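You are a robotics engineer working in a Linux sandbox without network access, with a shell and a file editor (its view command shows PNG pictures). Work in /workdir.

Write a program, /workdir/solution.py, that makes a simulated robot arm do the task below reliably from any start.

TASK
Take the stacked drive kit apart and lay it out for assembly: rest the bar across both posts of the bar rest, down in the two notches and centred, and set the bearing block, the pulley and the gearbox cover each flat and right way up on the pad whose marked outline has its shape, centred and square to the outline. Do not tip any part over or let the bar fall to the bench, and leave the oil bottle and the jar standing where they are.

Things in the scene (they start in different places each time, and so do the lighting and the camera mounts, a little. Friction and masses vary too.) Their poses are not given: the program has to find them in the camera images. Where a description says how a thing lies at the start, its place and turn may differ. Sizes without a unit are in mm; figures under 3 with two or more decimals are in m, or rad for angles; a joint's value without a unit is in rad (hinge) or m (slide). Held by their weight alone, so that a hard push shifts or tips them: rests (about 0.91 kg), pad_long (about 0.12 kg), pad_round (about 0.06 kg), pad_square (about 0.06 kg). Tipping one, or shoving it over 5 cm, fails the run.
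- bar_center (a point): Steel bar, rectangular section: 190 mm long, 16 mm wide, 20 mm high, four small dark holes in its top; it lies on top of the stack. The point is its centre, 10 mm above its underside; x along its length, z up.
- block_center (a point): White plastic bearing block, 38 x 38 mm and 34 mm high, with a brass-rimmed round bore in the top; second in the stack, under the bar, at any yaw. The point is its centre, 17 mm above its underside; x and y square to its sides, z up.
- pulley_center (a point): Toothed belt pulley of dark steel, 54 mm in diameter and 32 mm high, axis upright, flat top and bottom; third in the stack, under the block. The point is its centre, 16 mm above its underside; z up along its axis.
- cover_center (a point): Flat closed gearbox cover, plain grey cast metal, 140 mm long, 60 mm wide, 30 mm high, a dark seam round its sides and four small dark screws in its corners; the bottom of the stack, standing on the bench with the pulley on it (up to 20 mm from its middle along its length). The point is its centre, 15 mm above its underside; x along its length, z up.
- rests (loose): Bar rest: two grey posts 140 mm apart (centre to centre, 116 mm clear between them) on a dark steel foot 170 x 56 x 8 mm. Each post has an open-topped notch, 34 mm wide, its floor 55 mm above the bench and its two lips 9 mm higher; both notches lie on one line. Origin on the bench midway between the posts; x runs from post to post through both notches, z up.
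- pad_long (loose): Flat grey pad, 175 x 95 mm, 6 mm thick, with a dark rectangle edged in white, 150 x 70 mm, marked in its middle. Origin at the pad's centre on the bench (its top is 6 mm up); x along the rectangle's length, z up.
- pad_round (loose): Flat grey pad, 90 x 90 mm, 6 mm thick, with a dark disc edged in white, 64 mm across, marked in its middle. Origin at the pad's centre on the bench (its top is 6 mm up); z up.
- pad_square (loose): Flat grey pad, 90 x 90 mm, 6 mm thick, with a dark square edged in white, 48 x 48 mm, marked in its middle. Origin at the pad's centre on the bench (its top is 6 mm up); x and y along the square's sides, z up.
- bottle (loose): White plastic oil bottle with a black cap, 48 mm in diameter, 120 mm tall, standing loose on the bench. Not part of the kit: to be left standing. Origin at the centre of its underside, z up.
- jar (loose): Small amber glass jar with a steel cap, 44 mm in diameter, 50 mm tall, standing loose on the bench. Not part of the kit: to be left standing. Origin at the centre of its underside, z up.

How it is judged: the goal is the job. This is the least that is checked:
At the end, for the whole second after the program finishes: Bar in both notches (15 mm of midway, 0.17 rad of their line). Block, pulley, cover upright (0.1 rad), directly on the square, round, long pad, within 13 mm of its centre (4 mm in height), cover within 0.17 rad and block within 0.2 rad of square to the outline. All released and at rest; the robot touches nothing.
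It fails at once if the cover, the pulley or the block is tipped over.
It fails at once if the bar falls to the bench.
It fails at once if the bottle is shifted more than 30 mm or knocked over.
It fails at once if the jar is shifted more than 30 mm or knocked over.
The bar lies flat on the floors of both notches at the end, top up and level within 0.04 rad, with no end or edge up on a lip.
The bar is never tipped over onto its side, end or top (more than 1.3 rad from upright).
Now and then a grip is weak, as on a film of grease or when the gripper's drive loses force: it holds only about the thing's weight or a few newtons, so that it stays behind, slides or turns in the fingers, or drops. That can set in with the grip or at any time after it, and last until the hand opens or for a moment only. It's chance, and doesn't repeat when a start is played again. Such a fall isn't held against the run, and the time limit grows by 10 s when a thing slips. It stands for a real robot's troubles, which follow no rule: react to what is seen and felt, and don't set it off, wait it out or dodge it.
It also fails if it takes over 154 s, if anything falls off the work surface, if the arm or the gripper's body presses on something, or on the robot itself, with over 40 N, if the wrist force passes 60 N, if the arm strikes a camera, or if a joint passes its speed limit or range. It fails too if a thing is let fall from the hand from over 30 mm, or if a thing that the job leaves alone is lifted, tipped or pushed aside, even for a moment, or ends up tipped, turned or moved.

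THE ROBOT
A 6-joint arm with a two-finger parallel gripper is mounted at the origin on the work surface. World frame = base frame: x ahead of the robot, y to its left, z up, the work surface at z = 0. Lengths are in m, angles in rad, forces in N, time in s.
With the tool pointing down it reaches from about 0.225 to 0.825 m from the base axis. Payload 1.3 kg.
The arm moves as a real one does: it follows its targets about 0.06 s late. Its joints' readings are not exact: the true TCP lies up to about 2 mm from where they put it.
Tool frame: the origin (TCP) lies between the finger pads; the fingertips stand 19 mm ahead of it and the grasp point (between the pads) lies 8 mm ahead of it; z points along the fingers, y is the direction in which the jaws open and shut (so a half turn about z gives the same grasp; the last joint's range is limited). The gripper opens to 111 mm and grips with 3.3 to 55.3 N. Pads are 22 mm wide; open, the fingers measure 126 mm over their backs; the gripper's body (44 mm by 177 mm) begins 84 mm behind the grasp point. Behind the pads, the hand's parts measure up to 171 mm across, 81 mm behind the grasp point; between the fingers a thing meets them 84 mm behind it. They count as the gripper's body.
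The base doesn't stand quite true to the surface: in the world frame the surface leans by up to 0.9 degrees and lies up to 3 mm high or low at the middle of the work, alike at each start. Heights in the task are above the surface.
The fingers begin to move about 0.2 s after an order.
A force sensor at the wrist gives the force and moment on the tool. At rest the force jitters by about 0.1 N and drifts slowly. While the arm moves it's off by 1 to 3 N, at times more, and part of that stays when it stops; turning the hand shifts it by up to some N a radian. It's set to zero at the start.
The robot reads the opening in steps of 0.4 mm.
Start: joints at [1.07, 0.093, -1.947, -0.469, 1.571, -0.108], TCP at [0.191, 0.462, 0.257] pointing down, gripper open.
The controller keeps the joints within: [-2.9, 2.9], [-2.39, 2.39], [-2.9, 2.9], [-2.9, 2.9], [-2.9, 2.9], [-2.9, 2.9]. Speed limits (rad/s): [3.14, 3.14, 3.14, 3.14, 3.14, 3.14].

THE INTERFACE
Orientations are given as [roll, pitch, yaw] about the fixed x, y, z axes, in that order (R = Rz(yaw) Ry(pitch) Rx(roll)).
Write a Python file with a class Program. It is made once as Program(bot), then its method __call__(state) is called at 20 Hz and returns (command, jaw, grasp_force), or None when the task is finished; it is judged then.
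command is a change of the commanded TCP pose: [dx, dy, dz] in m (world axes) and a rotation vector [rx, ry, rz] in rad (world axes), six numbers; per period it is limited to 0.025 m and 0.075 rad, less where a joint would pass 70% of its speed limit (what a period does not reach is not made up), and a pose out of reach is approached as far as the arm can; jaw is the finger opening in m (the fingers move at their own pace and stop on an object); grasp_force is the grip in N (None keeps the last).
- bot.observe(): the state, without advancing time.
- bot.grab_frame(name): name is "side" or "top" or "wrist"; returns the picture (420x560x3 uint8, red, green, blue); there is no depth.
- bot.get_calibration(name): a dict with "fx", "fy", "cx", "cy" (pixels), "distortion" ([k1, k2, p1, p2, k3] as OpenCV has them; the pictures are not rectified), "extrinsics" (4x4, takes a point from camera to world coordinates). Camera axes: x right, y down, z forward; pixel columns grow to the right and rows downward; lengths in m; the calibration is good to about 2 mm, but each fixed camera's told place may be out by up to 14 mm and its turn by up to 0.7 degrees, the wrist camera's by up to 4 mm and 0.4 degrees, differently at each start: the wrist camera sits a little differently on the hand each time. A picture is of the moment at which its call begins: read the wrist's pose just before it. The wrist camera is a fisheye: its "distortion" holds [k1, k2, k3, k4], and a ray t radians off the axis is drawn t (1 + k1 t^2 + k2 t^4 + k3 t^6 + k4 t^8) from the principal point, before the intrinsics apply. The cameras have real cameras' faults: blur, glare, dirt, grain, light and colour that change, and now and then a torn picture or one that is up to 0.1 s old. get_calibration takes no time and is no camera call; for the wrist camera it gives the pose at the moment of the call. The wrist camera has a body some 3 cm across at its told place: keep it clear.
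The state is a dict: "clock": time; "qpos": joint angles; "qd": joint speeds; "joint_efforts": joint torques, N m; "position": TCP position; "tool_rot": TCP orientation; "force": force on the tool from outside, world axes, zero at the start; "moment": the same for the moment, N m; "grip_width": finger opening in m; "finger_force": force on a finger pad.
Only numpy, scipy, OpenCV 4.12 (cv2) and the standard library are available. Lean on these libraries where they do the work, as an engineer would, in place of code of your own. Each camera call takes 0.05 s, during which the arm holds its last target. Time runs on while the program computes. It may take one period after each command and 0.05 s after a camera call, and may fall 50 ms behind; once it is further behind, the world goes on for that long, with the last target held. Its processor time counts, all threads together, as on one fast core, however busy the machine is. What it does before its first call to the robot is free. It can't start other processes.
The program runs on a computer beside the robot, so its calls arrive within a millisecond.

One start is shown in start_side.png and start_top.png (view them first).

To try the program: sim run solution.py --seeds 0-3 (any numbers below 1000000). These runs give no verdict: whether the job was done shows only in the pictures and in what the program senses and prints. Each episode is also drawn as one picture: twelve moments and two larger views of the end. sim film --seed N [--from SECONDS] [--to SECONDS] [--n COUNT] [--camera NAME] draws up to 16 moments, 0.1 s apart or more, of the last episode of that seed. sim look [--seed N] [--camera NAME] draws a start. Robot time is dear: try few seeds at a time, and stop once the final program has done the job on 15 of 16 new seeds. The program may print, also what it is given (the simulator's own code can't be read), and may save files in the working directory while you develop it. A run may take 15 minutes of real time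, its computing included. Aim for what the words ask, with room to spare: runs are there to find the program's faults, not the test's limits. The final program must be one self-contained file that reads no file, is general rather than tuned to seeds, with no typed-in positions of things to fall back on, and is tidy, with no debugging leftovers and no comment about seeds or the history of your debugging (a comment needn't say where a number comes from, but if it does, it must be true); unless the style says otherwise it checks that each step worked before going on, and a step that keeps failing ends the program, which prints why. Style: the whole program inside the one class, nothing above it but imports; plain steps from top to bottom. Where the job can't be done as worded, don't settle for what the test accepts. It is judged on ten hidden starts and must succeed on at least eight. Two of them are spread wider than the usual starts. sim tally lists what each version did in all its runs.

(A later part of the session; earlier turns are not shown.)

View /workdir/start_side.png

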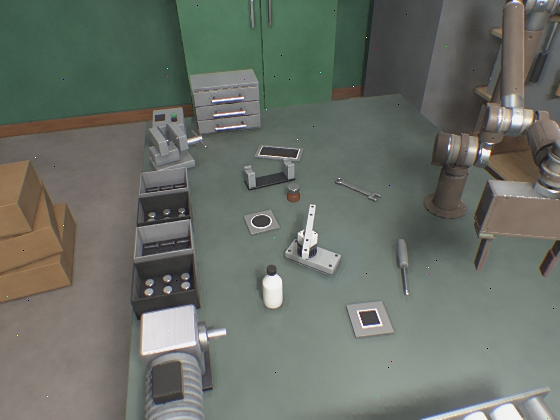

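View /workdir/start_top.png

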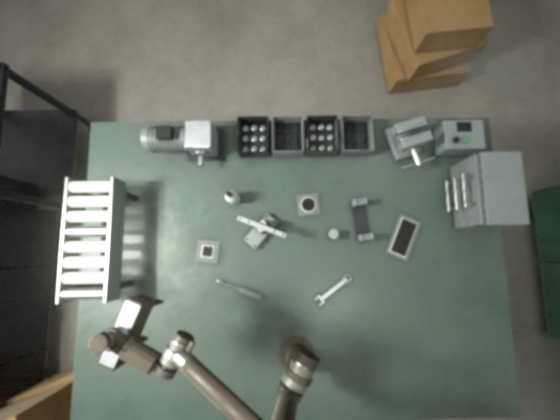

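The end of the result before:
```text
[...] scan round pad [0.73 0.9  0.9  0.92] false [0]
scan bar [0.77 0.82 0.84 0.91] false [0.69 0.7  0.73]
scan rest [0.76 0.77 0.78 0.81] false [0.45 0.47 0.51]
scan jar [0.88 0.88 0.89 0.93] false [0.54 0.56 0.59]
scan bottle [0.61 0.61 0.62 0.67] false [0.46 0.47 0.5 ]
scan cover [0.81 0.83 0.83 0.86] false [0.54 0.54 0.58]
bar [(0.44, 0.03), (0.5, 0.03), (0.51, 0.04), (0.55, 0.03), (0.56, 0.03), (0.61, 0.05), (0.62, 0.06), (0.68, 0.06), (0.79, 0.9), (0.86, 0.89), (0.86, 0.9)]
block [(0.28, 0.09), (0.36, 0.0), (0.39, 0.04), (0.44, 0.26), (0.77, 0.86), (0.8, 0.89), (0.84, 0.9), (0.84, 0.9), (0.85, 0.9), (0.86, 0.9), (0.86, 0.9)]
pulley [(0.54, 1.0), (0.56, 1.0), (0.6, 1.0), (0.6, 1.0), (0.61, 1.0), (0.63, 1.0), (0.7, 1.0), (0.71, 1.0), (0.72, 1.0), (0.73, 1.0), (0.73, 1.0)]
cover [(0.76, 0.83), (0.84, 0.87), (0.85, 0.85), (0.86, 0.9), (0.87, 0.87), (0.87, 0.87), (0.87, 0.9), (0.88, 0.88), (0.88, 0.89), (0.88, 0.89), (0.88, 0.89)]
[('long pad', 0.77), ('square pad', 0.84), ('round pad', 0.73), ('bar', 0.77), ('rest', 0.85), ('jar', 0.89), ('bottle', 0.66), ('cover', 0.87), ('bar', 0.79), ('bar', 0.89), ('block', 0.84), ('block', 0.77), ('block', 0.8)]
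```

```bash
cd /workdir; md5sum solution.py; sim run solution.py --seeds 1004 2>&1 | tee final2.log; sim run solution.py --seeds 2000-2007 2>&1 | tee -a final2.log
```

```text
0fd64db6c34687efd9dd51f433621b28  solution.py
seed 1004: ran (93.51 s, 4.26 s of it while the program computed)
  peaks (forces smoothed over 0.04 s; joint_speed as a share of its limit): {'wrist_N': 6.03, 'joint_speed': 0.48}
  printed:
    bar: seated, 1.7 mm off centre, 0.007 rad off square
    block: seated, 1.2 mm off centre, 0.008 rad off square
    pulley: seated, 2.2 mm off centre, 0.000 rad off square
    cover: seated, 1.7 mm off centre, 0.001 rad off square
    Done: all four parts are laid out.
seed 1004 drawn, picture: /workdir/pics/film_36_1004.png
1 run
seed 2000: ran (94.44 s, 5.14 s of it while the program computed)
  peaks (forces smoothed over 0.04 s; joint_speed as a share of its limit): {'wrist_N': 5.45, 'joint_speed': 0.46}
  printed:
    bar: seated, 1.9 mm off centre, 0.010 rad off square
    block: seated, 1.4 mm off centre, 0.004 rad off square
    pulley: seated, 2.3 mm off centre, 0.000 rad off square
    cover: seated, 1.7 mm off centre, 0.006 rad off square
    Done: all four parts are laid out.
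seed 2001: ran (93.52 s, 5.37 s of it while the program computed)
  peaks (forces smoothed over 0.04 s; joint_speed as a share of its limit): {'wrist_N': 6.29, 'joint_speed': 0.44}
  printed:
    bar: seated, 1.7 mm off centre, 0.007 rad off square
    block: seated, 1.8 mm off centre, 0.008 rad off square
    pulley: seated, 1.9 mm off centre, 0.000 rad off square
    cover: seated, 1.4 mm off centre, 0.004 rad off square
    Done: all four parts are laid out.
seed 2002: ran (92.57 s, 5.62 s of it while the program computed)
  peaks (forces smoothed over 0.04 s; joint_speed as a share of its limit): {'wrist_N': 6.28, 'joint_speed': 0.45}
  printed:
    bar: seated, 2.0 mm off centre, 0.010 rad off square
    block: seated, 1.7 mm off centre, 0.017 rad off square
    pulley: seated, 1.6 mm off centre, 0.000 rad off square
    cover: seated, 2.2 mm off centre, 0.000 rad off square
    Done: all four parts are laid out.
seed 2003: ran (105.42 s, 5.47 s of it while the program computed)
  peaks (forces smoothed over 0.04 s; joint_speed as a share of its limit): {'wrist_N': 9.21, 'joint_speed': 0.54}
  printed:
    bar: seated, 1.6 mm off centre, 0.011 rad off square
    block: seated, 2.2 mm off centre, 0.000 rad off square
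    pulley: the grip is weak
    pulley: not seated, 172.9 mm off centre, 0.000 rad off square
    pulley: seated, 1.5 mm off centre, 0.000 rad off square
    cover: the grip is weak
    cover: not seated, 287.6 mm off centre, 0.750 rad off square
    cover: seated, 2.2 mm off centre, 0.001 rad off square
    Done: all four parts are laid out.
seed 2004: ran (106.52 s, 4.72 s of it while the program computed)
  peaks (forces smoothed over 0.04 s; joint_speed as a share of its limit): {'wrist_N': 6.66, 'joint_speed': 0.45}
  printed:
    bar: the grip is weak
    bar: not seated, 194.0 mm off centre, 0.870 rad off square
    bar: seated, 1.3 mm off centre, 0.009 rad off square
    block: seated, 1.6 mm off centre, 0.003 rad off square
    pulley: seated, 1.2 mm off centre, 0.000 rad off square
    cover: seated, 1.7 mm off centre, 0.004 rad off square
    Done: all four parts are laid out.
seed 2005: ran (94.8 s, 4.5 s of it while the program computed)
  peaks (forces smoothed over 0.04 s; joint_speed as a share of its limit): {'wrist_N': 5.6, 'joint_speed': 0.47}
  printed:
    bar: seated, 1.2 mm off centre, 0.007 rad off square
    block: seated, 2.4 mm off centre, 0.007 rad off square
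    pulley: seated, 1.5 mm off centre, 0.000 rad off square
    cover: seated, 1.6 mm off centre, 0.010 rad off square
    Done: all four parts are laid out.
seed 2006: ran (88.97 s, 5.37 s of it while the program computed)
  peaks (forces smoothed over 0.04 s; joint_speed as a share of its limit): {'wrist_N': 6.86, 'joint_speed': 0.54}
  printed:
    bar: seated, 1.6 mm off centre, 0.011 rad off square
    block: seated, 1.7 mm off centre, 0.007 rad off square
    pulley: seated, 0.9 mm off centre, 0.000 rad off square
    cover: seated, 1.9 mm off centre, 0.000 rad off square
    Done: all four parts are laid out.
seed 2007: ran (90.72 s, 4.97 s of it while the program computed)
  peaks (forces smoothed over 0.04 s; joint_speed as a share of its limit): {'wrist_N': 7.2, 'joint_speed': 0.41}
  printed:
    bar: seated, 2.3 mm off centre, 0.007 rad off square
    block: seated, 1.6 mm off centre, 0.006 rad off square
    pulley: seated, 1.3 mm off centre, 0.000 rad off square
    cover: seated, 1.6 mm off centre, 0.008 rad off square
    Done: all four parts are laid out.
seed 2000 drawn, picture: /workdir/pics/film_44_2000.png
seed 2001 drawn, picture: /workdir/pics/film_44_2001.png
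seed 2002 drawn, picture: /workdir/pics/film_44_2002.png
seed 2003 drawn, picture: /workdir/pics/film_44_2003.png
seed 2004 drawn, picture: /workdir/pics/film_44_2004.png
seed 2005 drawn, picture: /workdir/pics/film_44_2005.png
seed 2006 drawn, picture: /workdir/pics/film_44_2006.png
seed 2007 drawn, picture: /workdir/pics/film_44_2007.png
8 run
```

```bash
cd /workdir; sim run solution.py --seeds 2008-2015 2>&1 | tee -a final2.log | grep -v drawn; python3 -c "
import cv2,glob,numpy as np
ims=[cv2.imread(glob.glob(f'pics/film_*_{s}.png')[0]) for s in range(2000,2016)]
top=[cv2.resize(i[675+135:675+335,765:1035],None,fx=1.75,fy=1.75,interpolation=2) for i in ims]
side=[cv2.resize(i[450+65:450+205,900+85:900+245],None,fx=2.9,fy=2.9,interpolation=2) for i in ims]
for n,x in (('m.png',top),('m2.png',side)): cv2.imwrite(n,np.vstack([np.hstack(x[i:i+4]) for i in (0,4,8,12)]))"
```

View /workdir/m.png

View /workdir/m2.png

```text
seed 2008: ran (97.92 s, 5.08 s of it while the program computed)
  peaks (forces smoothed over 0.04 s; joint_speed as a share of its limit): {'wrist_N': 4.93, 'joint_speed': 0.41}
  printed:
    bar: seated, 2.2 mm off centre, 0.010 rad off square
    block: seated, 1.4 mm off centre, 0.010 rad off square
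    pulley: seated, 1.9 mm off centre, 0.000 rad off square
    cover: seated, 1.8 mm off centre, 0.001 rad off square
    Done: all four parts are laid out.
seed 2009: ran (90.08 s, 4.67 s of it while the program computed)
  peaks (forces smoothed over 0.04 s; joint_speed as a share of its limit): {'wrist_N': 6.02, 'joint_speed': 0.55}
  printed:
    bar: seated, 2.2 mm off centre, 0.011 rad off square
    block: seated, 1.4 mm off centre, 0.008 rad off square
    pulley: seated, 2.2 mm off centre, 0.000 rad off square
    cover: seated, 1.8 mm off centre, 0.000 rad off square
    Done: all four parts are laid out.
seed 2010: ran (89.3 s, 4.85 s of it while the program computed)
  peaks (forces smoothed over 0.04 s; joint_speed as a share of its limit): {'wrist_N': 6.19, 'joint_speed': 0.57}
  printed:
    bar: seated, 2.3 mm off centre, 0.010 rad off square
    block: seated, 2.0 mm off centre, 0.010 rad off square
    pulley: seated, 1.9 mm off centre, 0.000 rad off square
    cover: seated, 1.1 mm off centre, 0.001 rad off square
    Done: all four parts are laid out.
seed 2011: ran (92.78 s, 4.68 s of it while the program computed)
  peaks (forces smoothed over 0.04 s; joint_speed as a share of its limit): {'wrist_N': 9.07, 'joint_speed': 0.49}
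  printed:
    bar: seated, 1.0 mm off centre, 0.009 rad off square
    block: seated, 0.8 mm off centre, 0.011 rad off square
    pulley: seated, 1.7 mm off centre, 0.000 rad off square
    cover: seated, 0.7 mm off centre, 0.011 rad off square
    Done: all four parts are laid out.
seed 2012: ran (90.08 s, 4.93 s of it while the program computed)
  peaks (forces smoothed over 0.04 s; joint_speed as a share of its limit): {'wrist_N': 8.2, 'joint_speed': 0.41}
  printed:
    bar: seated, 2.3 mm off centre, 0.011 rad off square
    block: seated, 1.5 mm off centre, 0.011 rad off square
    pulley: seated, 2.1 mm off centre, 0.000 rad off square
    cover: seated, 2.0 mm off centre, 0.004 rad off square
    Done: all four parts are laid out.
seed 2013: ran (97.97 s, 4.67 s of it while the program computed)
  peaks (forces smoothed over 0.04 s; joint_speed as a share of its limit): {'wrist_N': 9.6, 'joint_speed': 0.41}
  printed:
    bar: the grip is weak
    bar: not seated, 284.4 mm off centre, 1.116 rad off square
    bar: seated, 1.4 mm off centre, 0.007 rad off square
    block: seated, 0.2 mm off centre, 0.001 rad off square
    pulley: seated, 1.6 mm off centre, 0.000 rad off square
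    cover: seated, 1.5 mm off centre, 0.002 rad off square
    Done: all four parts are laid out.
seed 2014: ran (90.36 s, 4.36 s of it while the program computed)
  peaks (forces smoothed over 0.04 s; joint_speed as a share of its limit): {'wrist_N': 7.27, 'joint_speed': 0.51}
  printed:
    bar: seated, 2.0 mm off centre, 0.010 rad off square
    block: seated, 1.9 mm off centre, 0.013 rad off square
    pulley: seated, 2.3 mm off centre, 0.000 rad off square
    cover: seated, 2.2 mm off centre, 0.008 rad off square
    Done: all four parts are laid out.
seed 2015: ran (93.34 s, 4.39 s of it while the program computed)
  peaks (forces smoothed over 0.04 s; joint_speed as a share of its limit): {'wrist_N': 6.13, 'joint_speed': 0.57}
  printed:
    bar: seated, 1.3 mm off centre, 0.018 rad off square
    block: seated, 0.8 mm off centre, 0.003 rad off square
    pulley: seated, 1.3 mm off centre, 0.000 rad off square
    cover: seated, 0.3 mm off centre, 0.006 rad off square
    Done: all four parts are laid out.
8 run
```

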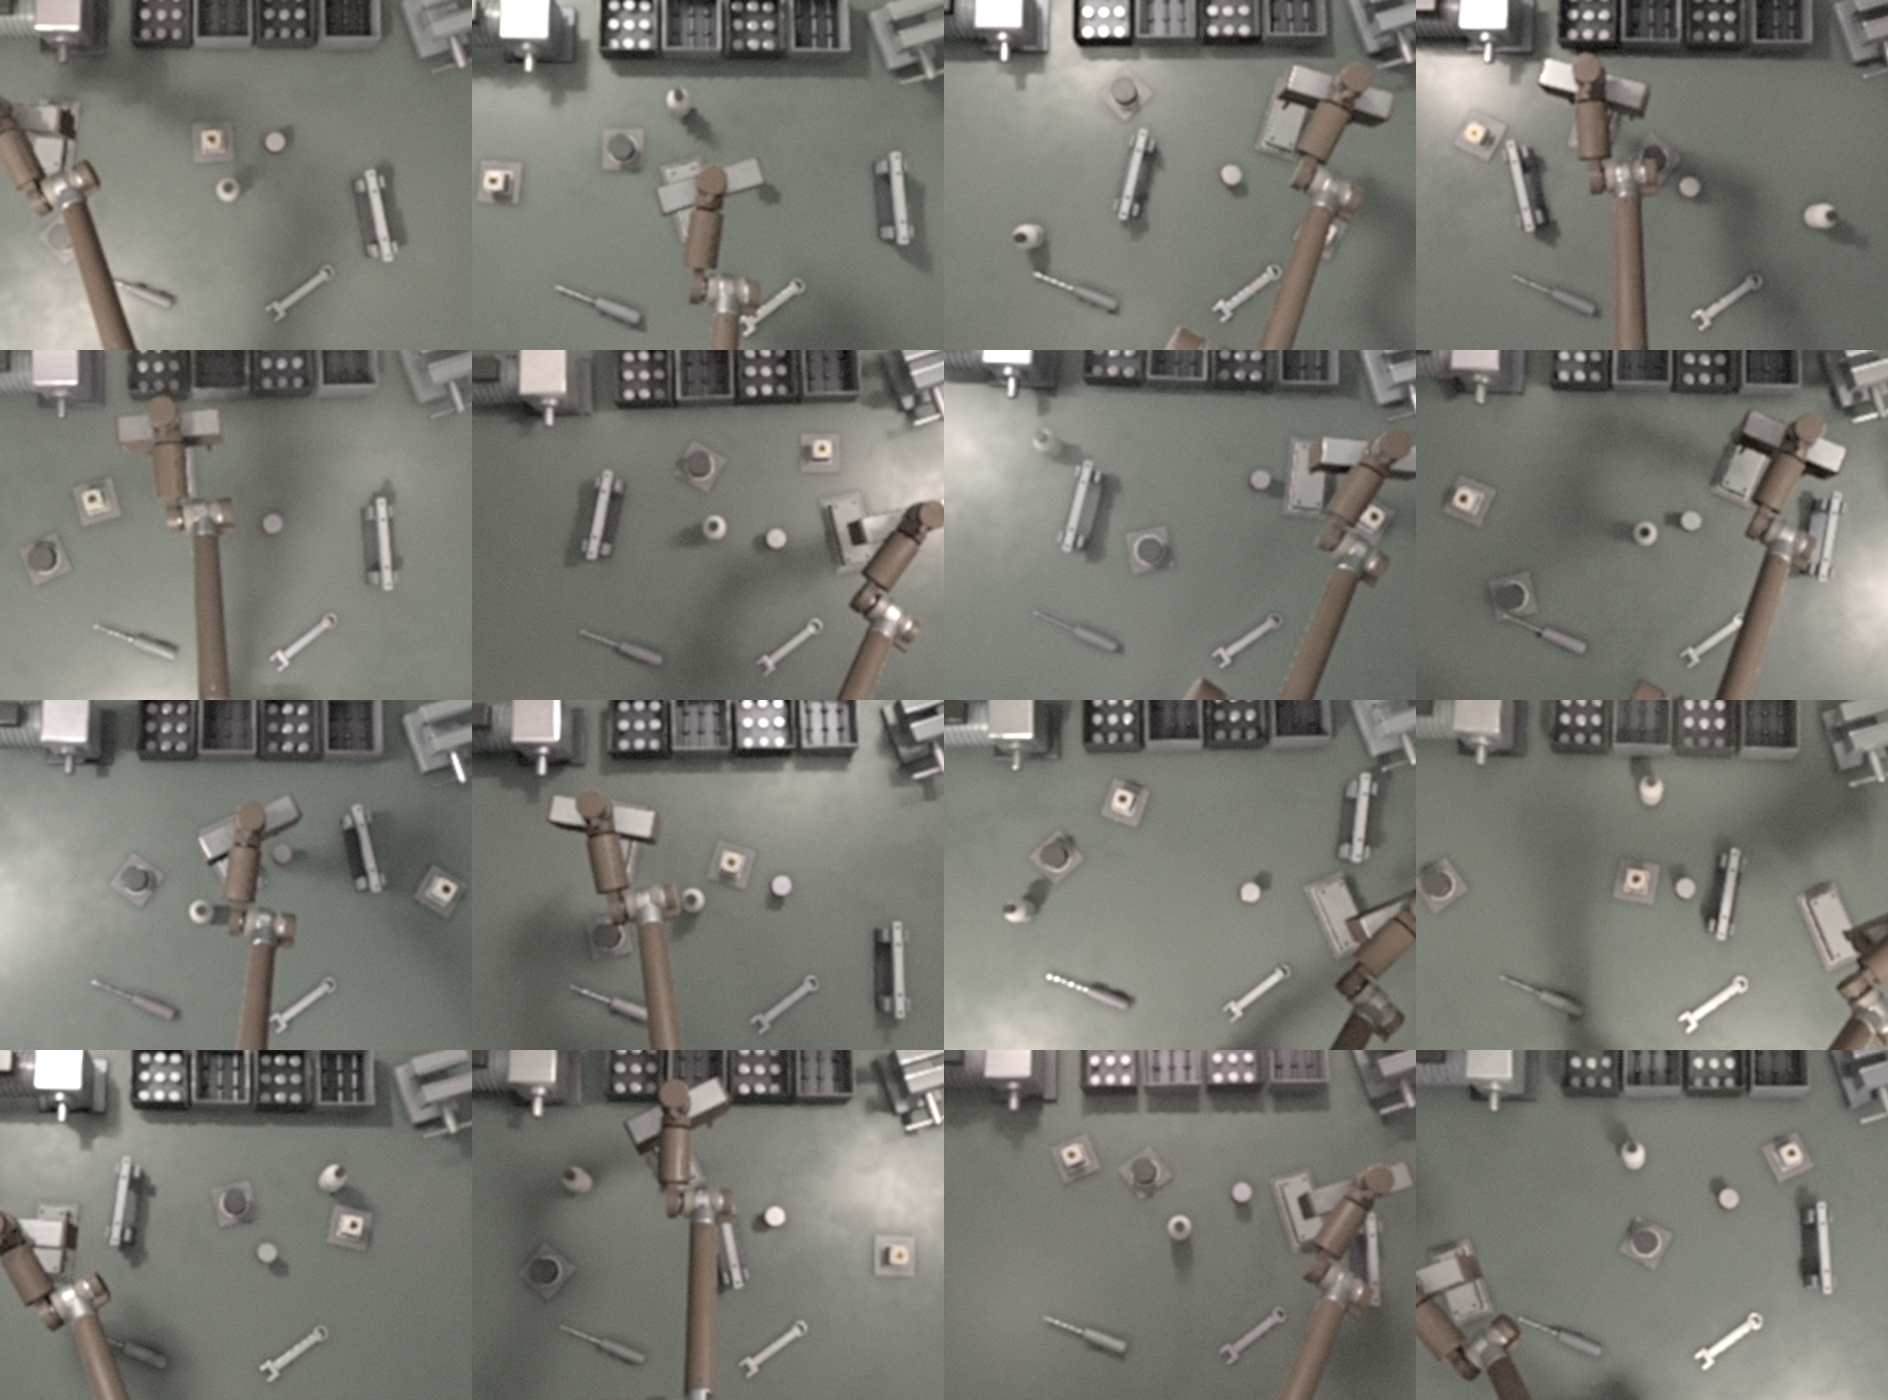

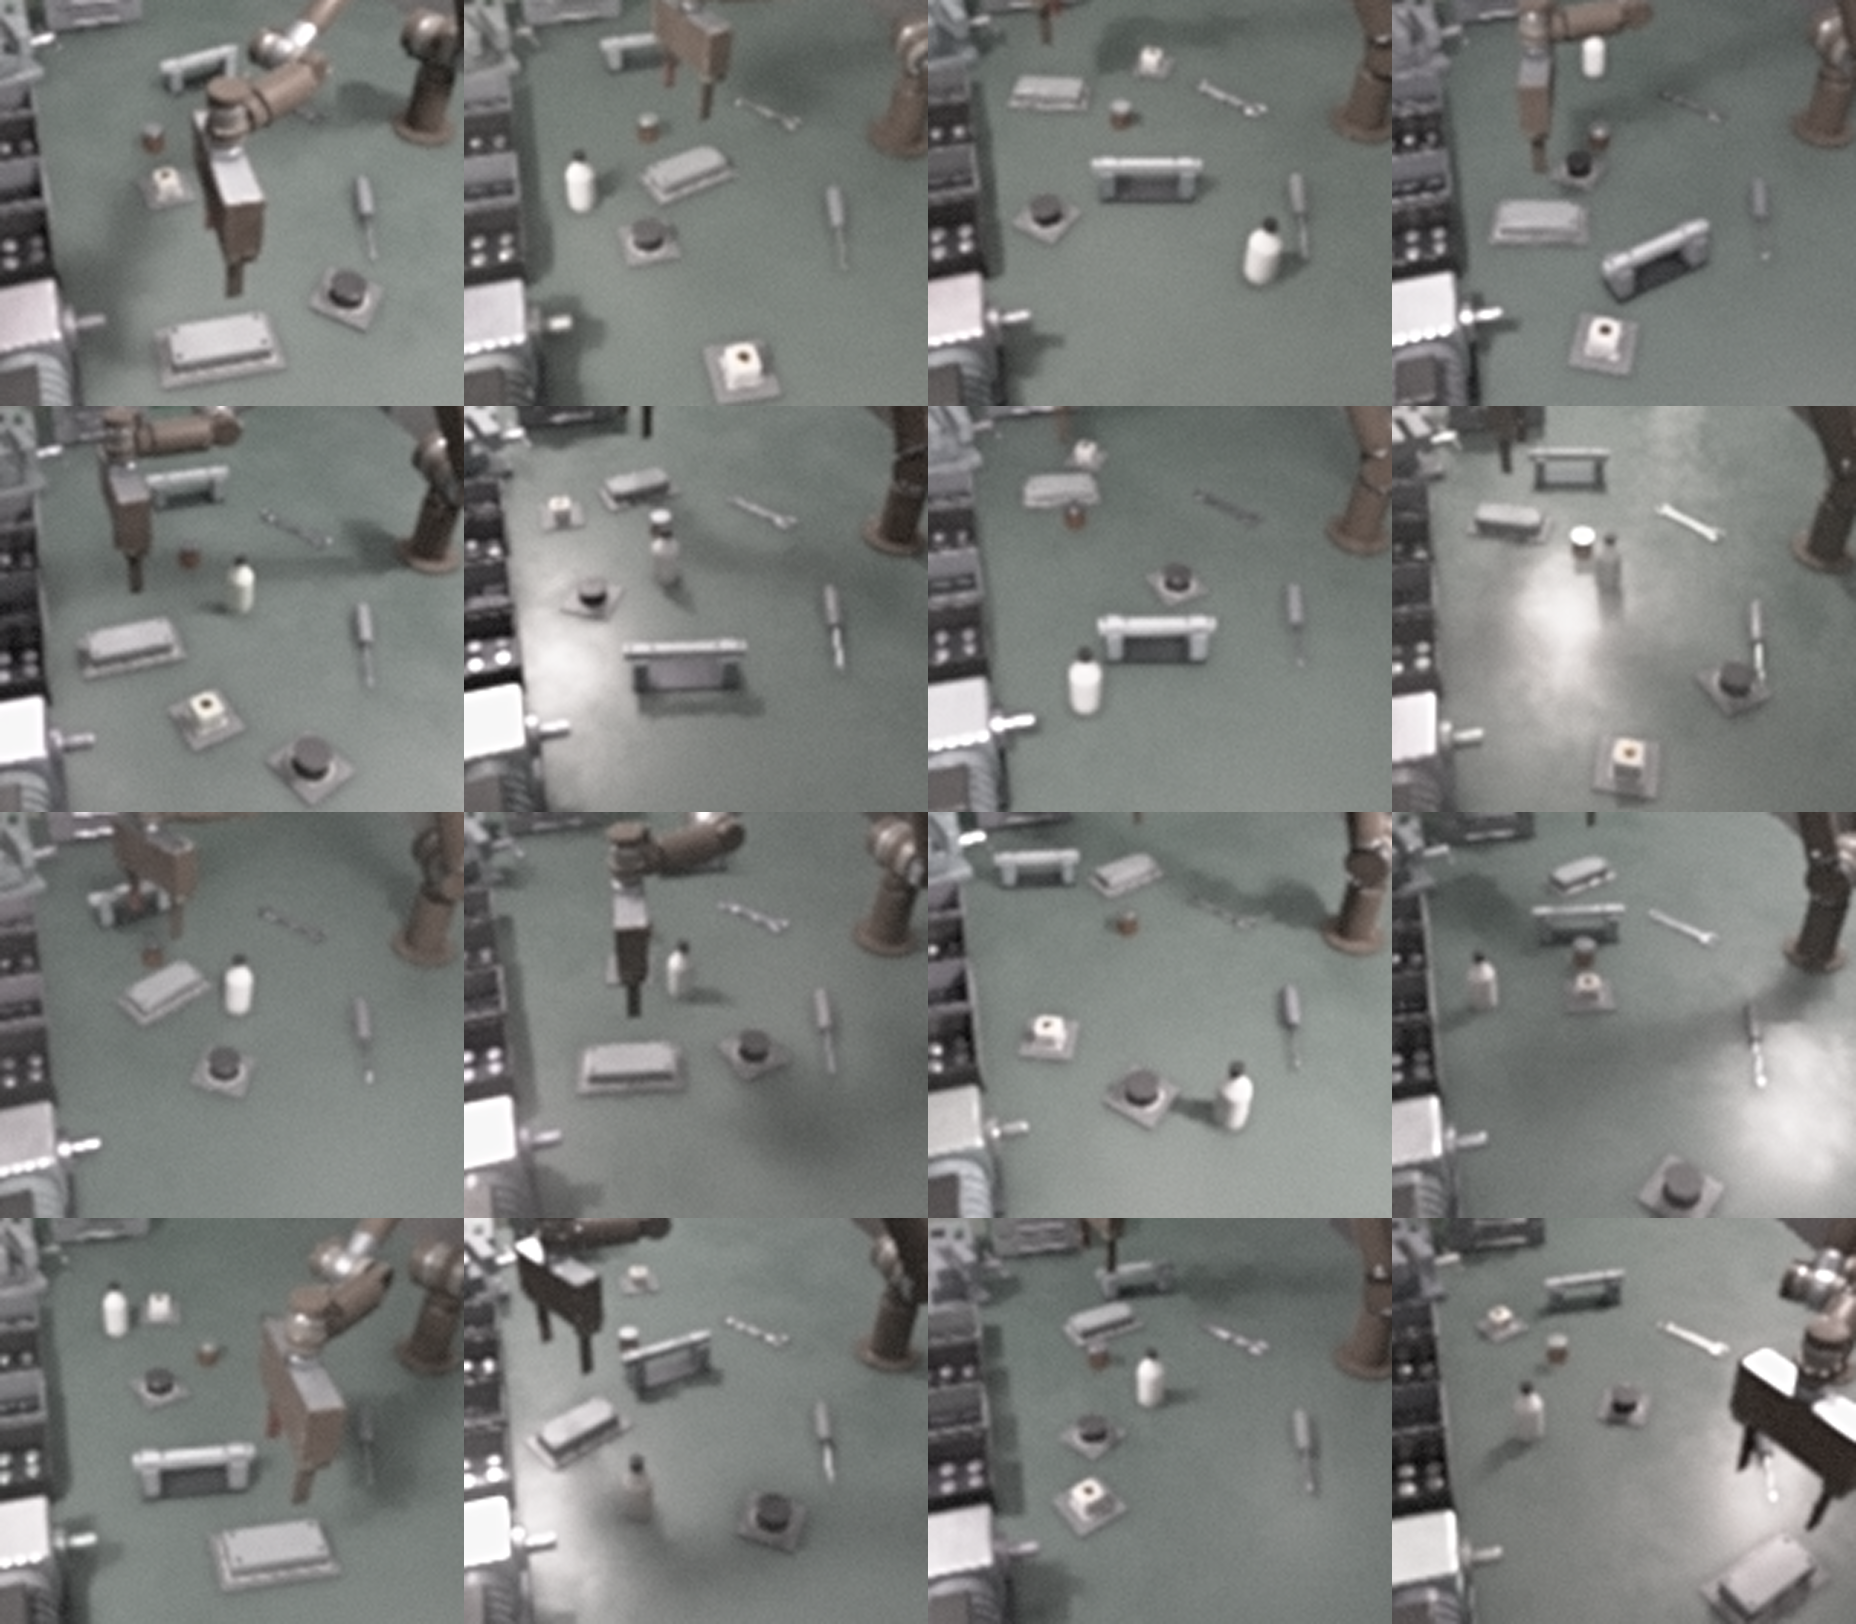

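```bash
cd /workdir; md5sum solution.py; sim tally; python3 - <<'E'
import ast,re
s=open('solution.py').read(); t=ast.parse(s)
print([type(n).__name__ for n in t.body])
c=t.body[-1]
names=[n.name for n in c.body if isinstance(n,ast.FunctionDef)]+[x.id for n in c.body if isinstance(n,ast.Assign) for x in ast.walk(n.targets[0]) if isinstance(x,ast.Name)]
print('unused:',[n for n in names if not n.startswith('__') and 'self.'+n not in s])
print(re.findall(r'seed|debug|open\(|pickle|TODO',s))
E
mkdir -p dev_files; mv $(ls | grep -vE '^(solution.py|start_side.png|start_top.png|pics|dev_files)$') dev_files/; ls
```

```text
0fd64db6c34687efd9dd51f433621b28  solution.py
versions 1-1: 1 runs
version 2, probe1.py: 2 runs, on seeds 1-2; peak wrist force 3 N, highest fall 0 mm, largest shift of a thing to be left alone 0 mm
version 3, dev.py: 1 runs, on seeds 1; peak wrist force 6 N, highest fall 0 mm, largest shift of a thing to be left alone 0 mm
version 4, dev.py: 1 runs, on seeds 2; peak wrist force 3 N, highest fall 0 mm, largest shift of a thing to be left alone 0 mm
version 5, dev.py: 4 runs, on seeds 2-5; peak wrist force 28 N, highest fall 0 mm, largest shift of a thing to be left alone 0 mm
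version 6, dev.py: 4 runs, on seeds 5-8; peak wrist force 7 N, highest fall 0 mm, largest shift of a thing to be left alone 0 mm
version 7, dev.py: 6 runs, on seeds 9-14; peak wrist force 15 N, highest fall 0 mm, largest shift of a thing to be left alone 0 mm
version 8, dev.py: 4 runs, on seeds 15-18; peak wrist force 18 N, highest fall 46 mm, largest shift of a thing to be left alone 0 mm
version 9, dev_lean.py: 1 runs, on seeds 18; peak wrist force 6 N, highest fall 0 mm, largest shift of a thing to be left alone 0 mm
version 10, dev.py: 2 runs, on seeds 19-20; peak wrist force 6 N, highest fall 41 mm, largest shift of a thing to be left alone 0 mm
version 11, solution.py: 8 runs, on seeds 1000-1007; peak wrist force 9 N, highest fall 0 mm, largest shift of a thing to be left alone 0 mm
version 12, dev.py: 1 runs, on seeds 1004; peak wrist force 6 N, highest fall 0 mm, largest shift of a thing to be left alone 0 mm
version 13, solution.py as it stands: 17 runs, on seeds 1004,2000-2015; peak wrist force 10 N, highest fall 0 mm, largest shift of a thing to be left alone 0 mm
['Import', 'Import', 'Import', 'ImportFrom', 'ImportFrom', 'ImportFrom', 'ImportFrom', 'ClassDef']
unused: []
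[]
dev_files
pics
solution.py
start_side.png
start_top.png
```

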